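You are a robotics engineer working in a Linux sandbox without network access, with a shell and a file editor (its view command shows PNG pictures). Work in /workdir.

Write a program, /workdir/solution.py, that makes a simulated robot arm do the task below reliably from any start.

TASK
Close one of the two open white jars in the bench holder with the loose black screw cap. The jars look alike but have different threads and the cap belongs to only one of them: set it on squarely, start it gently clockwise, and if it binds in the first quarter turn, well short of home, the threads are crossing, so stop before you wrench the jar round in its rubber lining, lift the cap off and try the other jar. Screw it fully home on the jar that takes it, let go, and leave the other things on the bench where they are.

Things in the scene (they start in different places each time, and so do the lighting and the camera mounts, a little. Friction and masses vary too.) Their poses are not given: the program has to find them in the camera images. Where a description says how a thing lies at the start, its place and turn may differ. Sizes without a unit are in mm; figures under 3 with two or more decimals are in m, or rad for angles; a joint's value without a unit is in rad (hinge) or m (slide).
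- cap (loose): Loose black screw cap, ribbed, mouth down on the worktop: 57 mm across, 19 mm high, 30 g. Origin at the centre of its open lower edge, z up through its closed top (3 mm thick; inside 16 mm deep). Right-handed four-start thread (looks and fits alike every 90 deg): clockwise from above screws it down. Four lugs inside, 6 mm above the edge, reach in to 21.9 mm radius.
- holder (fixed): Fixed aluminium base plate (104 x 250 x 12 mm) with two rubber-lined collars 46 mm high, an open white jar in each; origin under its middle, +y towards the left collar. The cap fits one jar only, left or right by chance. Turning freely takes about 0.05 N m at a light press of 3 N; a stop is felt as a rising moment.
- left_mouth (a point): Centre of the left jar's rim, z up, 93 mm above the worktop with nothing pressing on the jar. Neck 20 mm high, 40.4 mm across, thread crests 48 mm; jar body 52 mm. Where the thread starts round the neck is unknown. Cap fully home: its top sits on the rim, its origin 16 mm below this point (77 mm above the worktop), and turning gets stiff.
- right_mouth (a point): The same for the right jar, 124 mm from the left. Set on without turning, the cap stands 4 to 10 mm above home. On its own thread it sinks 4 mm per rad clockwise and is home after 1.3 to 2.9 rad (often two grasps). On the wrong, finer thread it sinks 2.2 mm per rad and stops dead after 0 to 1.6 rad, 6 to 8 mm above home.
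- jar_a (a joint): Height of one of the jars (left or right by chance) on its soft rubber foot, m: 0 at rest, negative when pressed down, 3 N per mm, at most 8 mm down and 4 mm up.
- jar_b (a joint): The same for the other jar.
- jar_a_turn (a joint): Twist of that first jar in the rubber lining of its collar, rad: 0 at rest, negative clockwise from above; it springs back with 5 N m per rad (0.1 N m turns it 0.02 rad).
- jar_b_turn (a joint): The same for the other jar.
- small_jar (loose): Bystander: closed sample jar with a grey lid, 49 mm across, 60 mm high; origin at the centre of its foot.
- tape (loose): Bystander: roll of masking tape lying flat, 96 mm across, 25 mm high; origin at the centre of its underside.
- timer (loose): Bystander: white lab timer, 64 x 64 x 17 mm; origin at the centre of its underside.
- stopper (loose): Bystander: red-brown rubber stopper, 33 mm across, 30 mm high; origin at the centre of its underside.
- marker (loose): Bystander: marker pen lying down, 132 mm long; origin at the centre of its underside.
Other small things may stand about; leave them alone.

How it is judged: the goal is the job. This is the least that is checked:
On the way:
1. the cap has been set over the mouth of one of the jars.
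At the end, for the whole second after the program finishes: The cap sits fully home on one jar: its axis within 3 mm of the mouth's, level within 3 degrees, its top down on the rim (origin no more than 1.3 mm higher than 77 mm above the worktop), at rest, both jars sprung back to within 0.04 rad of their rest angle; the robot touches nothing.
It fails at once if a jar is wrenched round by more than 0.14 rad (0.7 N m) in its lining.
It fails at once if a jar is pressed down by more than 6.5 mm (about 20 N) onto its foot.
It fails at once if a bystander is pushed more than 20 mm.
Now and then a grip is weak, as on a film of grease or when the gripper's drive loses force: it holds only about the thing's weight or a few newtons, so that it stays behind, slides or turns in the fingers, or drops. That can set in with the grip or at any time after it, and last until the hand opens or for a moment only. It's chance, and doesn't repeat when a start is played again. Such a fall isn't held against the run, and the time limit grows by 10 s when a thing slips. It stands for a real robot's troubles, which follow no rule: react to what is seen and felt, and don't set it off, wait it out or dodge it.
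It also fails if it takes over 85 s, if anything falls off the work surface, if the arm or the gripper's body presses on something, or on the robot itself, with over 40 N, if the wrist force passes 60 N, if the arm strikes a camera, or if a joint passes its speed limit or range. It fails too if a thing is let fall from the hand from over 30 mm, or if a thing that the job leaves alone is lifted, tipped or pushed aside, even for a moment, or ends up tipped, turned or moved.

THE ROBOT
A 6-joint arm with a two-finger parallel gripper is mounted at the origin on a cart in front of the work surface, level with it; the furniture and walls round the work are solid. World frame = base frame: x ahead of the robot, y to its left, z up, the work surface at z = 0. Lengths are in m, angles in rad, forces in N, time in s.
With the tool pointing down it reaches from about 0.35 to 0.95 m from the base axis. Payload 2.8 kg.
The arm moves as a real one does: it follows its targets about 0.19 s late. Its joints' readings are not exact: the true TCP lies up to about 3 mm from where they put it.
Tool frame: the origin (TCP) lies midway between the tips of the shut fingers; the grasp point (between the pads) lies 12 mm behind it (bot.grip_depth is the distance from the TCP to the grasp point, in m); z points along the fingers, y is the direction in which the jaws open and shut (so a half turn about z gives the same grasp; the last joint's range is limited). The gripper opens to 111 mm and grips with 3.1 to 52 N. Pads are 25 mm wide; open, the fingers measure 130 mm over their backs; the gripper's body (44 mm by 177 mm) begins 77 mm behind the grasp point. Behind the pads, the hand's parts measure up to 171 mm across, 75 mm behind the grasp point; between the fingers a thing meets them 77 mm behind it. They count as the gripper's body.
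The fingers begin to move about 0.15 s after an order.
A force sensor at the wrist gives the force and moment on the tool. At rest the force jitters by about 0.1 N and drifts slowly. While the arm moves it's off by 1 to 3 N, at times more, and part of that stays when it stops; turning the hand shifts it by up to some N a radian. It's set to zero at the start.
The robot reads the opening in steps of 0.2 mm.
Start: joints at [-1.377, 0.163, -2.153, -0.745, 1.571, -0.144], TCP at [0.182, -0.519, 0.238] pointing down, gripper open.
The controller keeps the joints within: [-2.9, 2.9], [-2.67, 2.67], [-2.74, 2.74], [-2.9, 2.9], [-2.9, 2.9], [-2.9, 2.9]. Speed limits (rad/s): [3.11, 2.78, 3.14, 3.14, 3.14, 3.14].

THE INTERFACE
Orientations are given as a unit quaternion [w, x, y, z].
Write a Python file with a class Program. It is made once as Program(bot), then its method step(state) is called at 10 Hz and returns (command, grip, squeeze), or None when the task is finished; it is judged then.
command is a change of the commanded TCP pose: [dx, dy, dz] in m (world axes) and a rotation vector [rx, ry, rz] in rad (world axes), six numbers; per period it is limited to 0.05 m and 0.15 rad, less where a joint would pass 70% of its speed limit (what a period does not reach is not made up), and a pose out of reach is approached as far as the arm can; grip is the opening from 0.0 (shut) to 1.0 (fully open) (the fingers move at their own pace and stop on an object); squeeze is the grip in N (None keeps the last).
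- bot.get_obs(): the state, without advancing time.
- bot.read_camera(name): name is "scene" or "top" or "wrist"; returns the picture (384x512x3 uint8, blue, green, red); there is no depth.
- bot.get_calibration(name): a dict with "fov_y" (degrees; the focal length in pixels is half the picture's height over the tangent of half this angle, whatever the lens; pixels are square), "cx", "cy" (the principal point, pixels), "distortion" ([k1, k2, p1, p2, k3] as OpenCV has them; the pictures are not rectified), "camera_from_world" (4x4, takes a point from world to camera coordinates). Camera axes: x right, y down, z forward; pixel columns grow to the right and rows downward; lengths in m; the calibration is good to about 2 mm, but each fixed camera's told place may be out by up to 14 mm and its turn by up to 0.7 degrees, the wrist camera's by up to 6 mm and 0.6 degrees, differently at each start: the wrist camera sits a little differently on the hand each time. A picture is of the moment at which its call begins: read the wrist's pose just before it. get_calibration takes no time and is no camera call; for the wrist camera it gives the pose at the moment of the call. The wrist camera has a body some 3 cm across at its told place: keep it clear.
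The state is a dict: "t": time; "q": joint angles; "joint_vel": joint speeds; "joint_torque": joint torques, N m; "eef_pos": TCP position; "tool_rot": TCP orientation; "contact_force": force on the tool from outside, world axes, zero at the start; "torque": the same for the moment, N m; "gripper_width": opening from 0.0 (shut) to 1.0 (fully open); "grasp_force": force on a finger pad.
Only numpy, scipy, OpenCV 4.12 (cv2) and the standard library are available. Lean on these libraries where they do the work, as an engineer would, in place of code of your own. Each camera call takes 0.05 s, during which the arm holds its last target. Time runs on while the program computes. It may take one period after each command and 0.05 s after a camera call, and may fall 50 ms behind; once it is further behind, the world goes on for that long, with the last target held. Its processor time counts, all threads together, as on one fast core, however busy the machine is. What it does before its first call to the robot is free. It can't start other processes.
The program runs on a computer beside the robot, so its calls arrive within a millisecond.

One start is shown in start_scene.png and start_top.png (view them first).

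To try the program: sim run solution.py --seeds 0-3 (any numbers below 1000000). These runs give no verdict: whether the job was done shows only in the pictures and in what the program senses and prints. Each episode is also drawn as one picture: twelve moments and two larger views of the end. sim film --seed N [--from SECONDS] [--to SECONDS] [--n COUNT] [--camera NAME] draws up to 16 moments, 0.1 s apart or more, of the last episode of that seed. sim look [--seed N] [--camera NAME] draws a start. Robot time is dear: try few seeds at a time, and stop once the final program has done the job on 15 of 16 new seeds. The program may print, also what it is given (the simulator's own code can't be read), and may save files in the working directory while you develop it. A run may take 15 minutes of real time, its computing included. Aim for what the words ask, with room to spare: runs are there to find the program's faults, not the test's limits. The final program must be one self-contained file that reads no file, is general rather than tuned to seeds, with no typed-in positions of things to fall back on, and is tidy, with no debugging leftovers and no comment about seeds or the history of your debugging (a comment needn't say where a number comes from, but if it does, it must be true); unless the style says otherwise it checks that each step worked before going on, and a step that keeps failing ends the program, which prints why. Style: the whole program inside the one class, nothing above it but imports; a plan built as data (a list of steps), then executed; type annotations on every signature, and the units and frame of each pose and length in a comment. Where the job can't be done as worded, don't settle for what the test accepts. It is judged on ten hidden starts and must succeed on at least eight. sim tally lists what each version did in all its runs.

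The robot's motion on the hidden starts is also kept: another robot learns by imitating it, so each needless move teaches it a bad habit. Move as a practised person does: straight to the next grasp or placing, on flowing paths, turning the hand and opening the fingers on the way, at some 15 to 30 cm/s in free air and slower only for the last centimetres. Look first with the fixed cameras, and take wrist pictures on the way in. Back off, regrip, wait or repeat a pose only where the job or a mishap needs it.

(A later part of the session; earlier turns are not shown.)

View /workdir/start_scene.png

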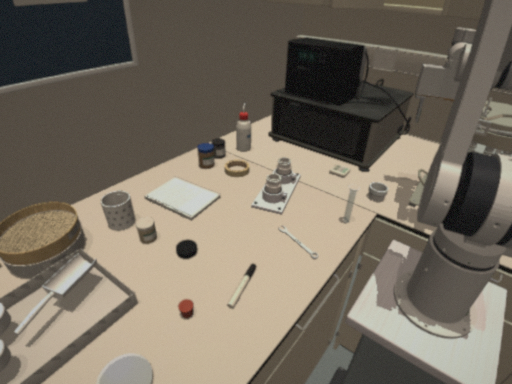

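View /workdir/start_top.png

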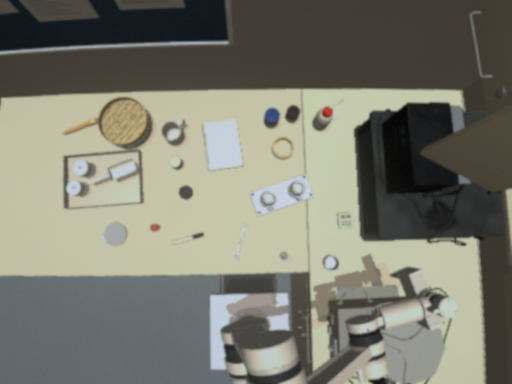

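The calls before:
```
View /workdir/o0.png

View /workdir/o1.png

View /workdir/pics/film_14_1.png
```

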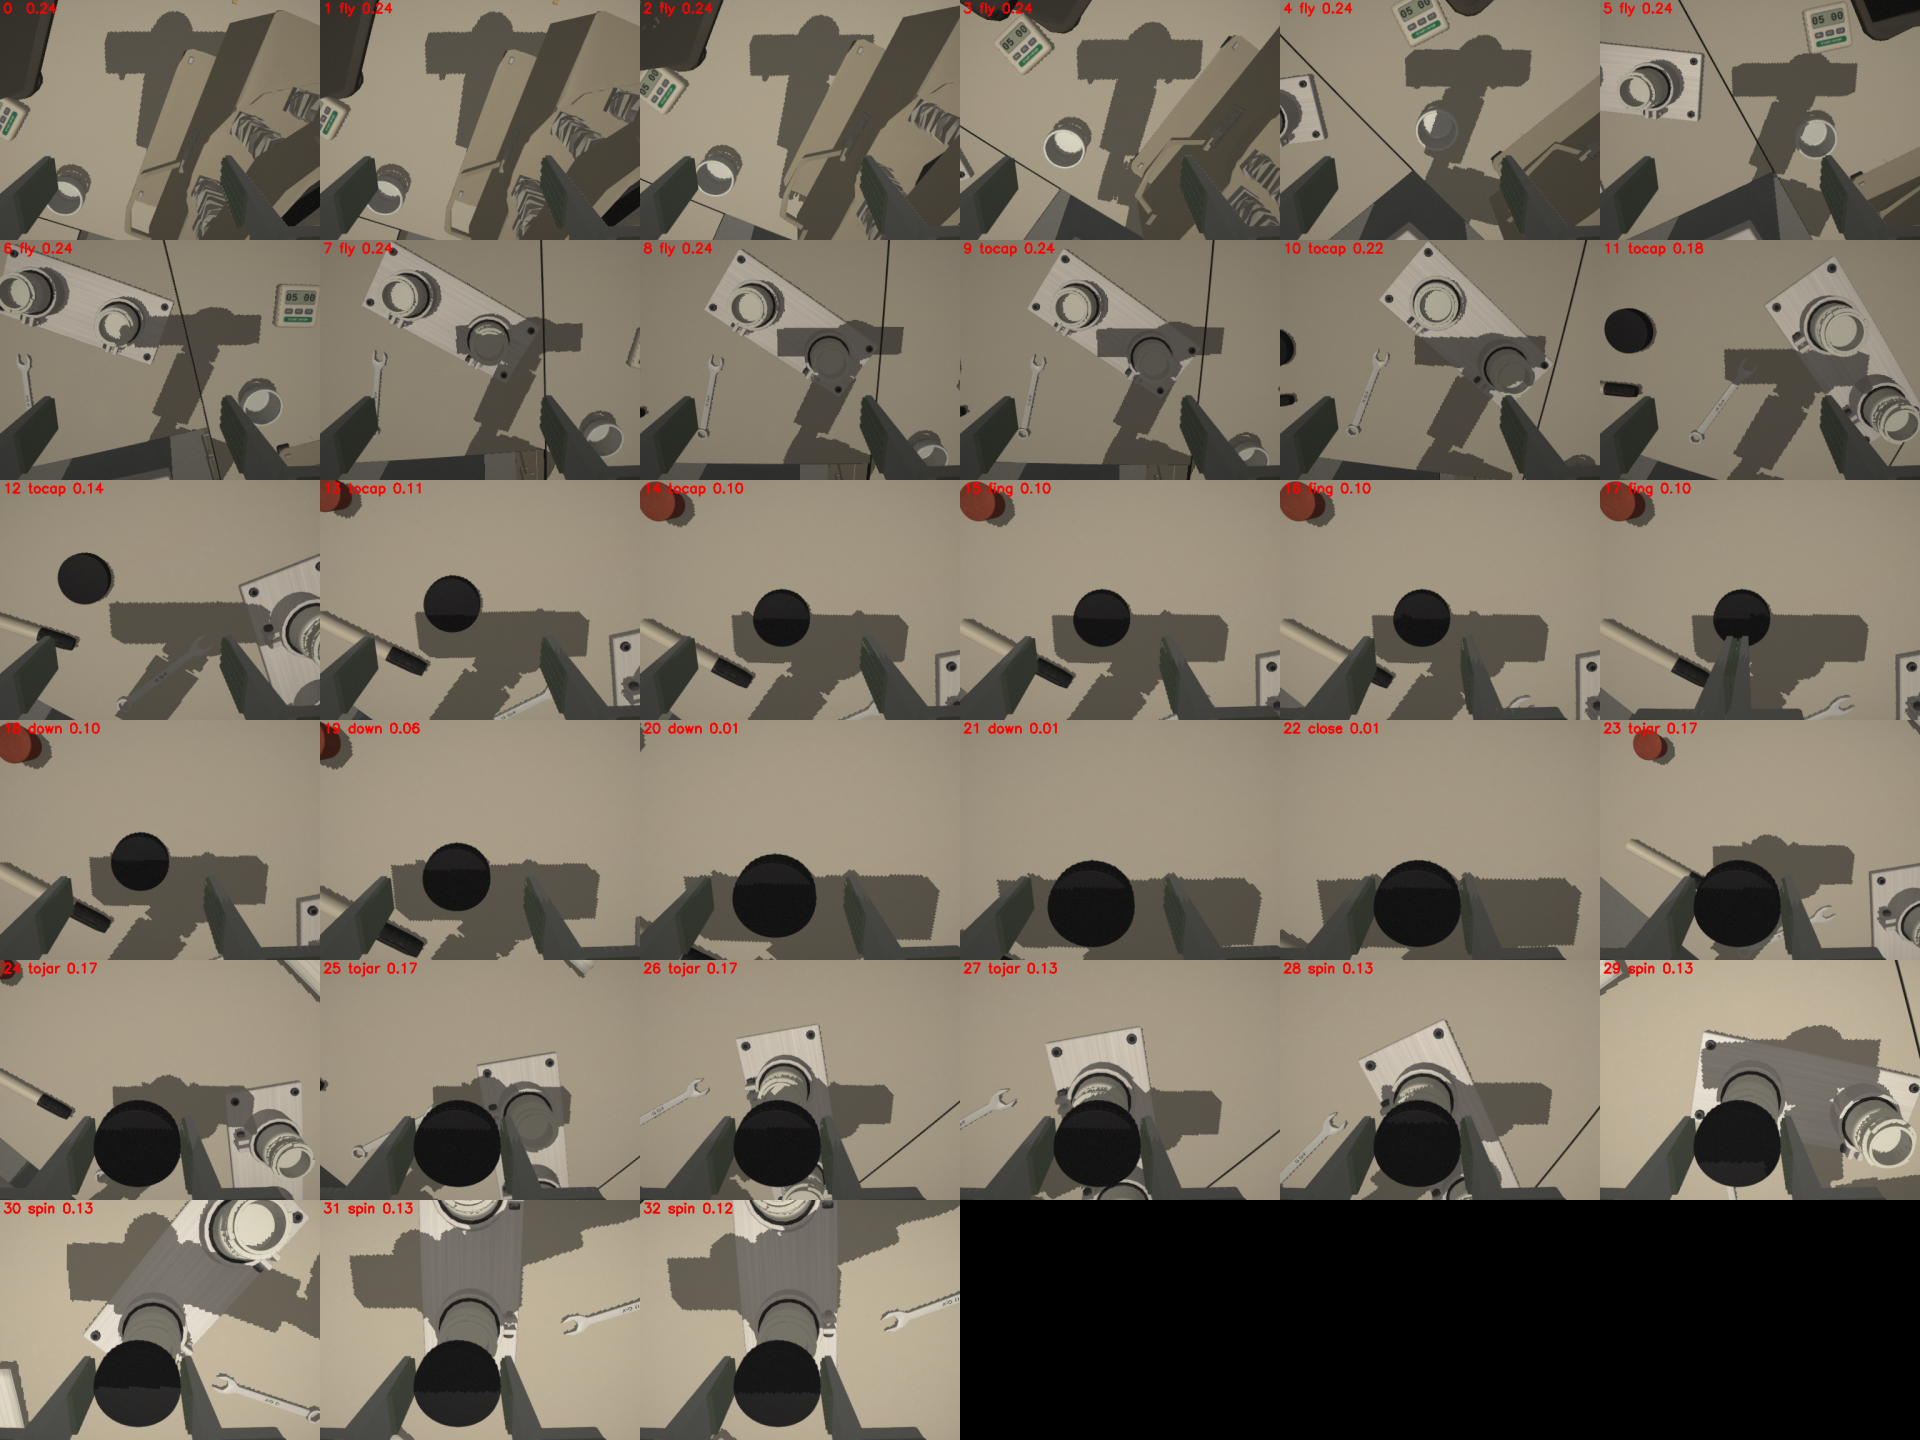

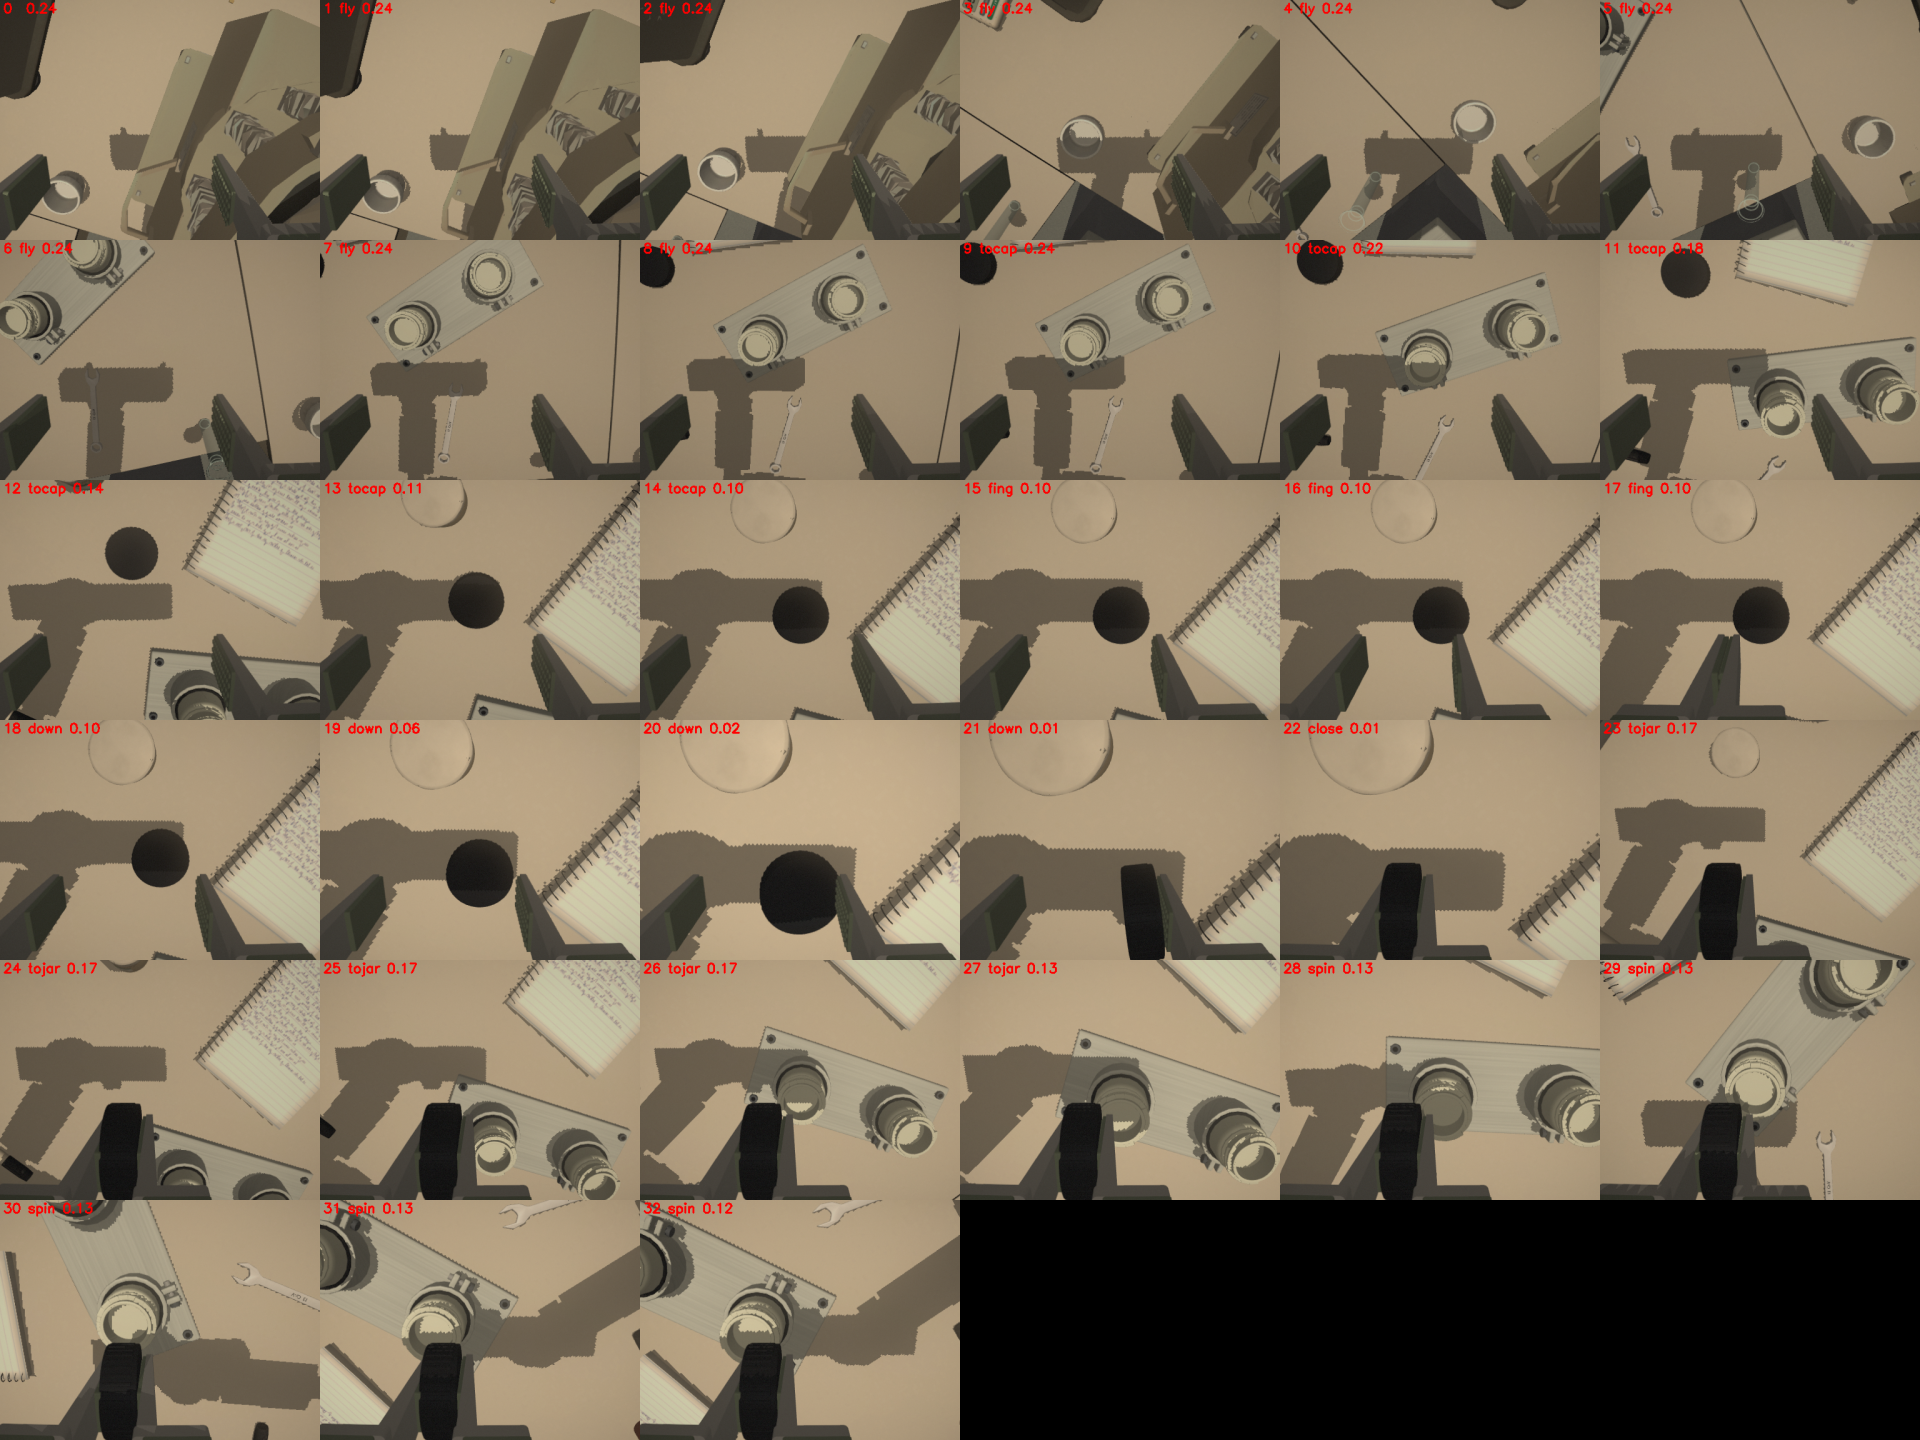

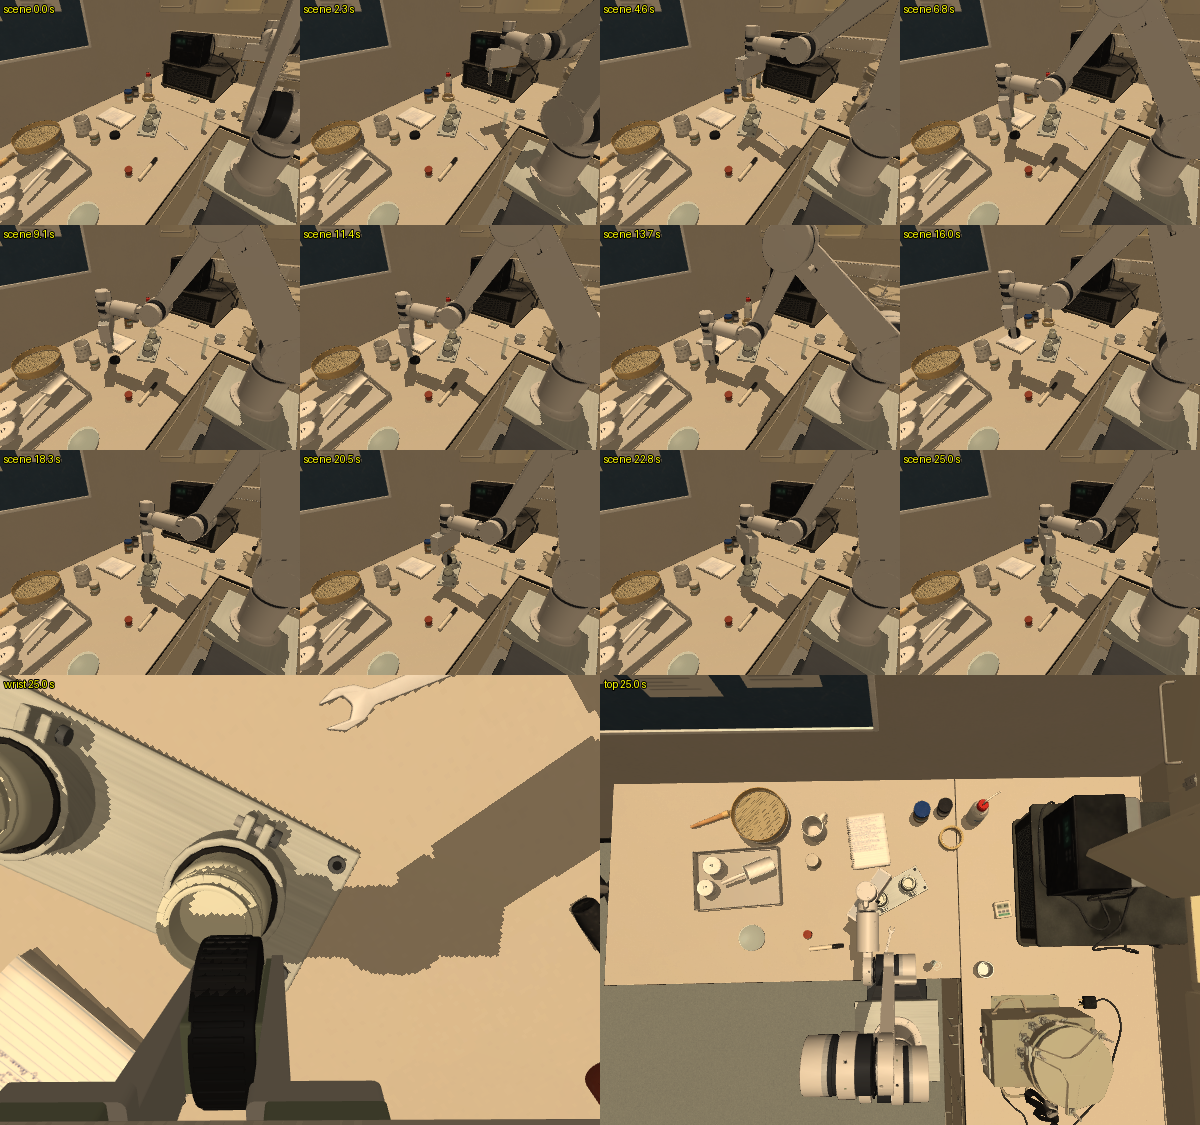

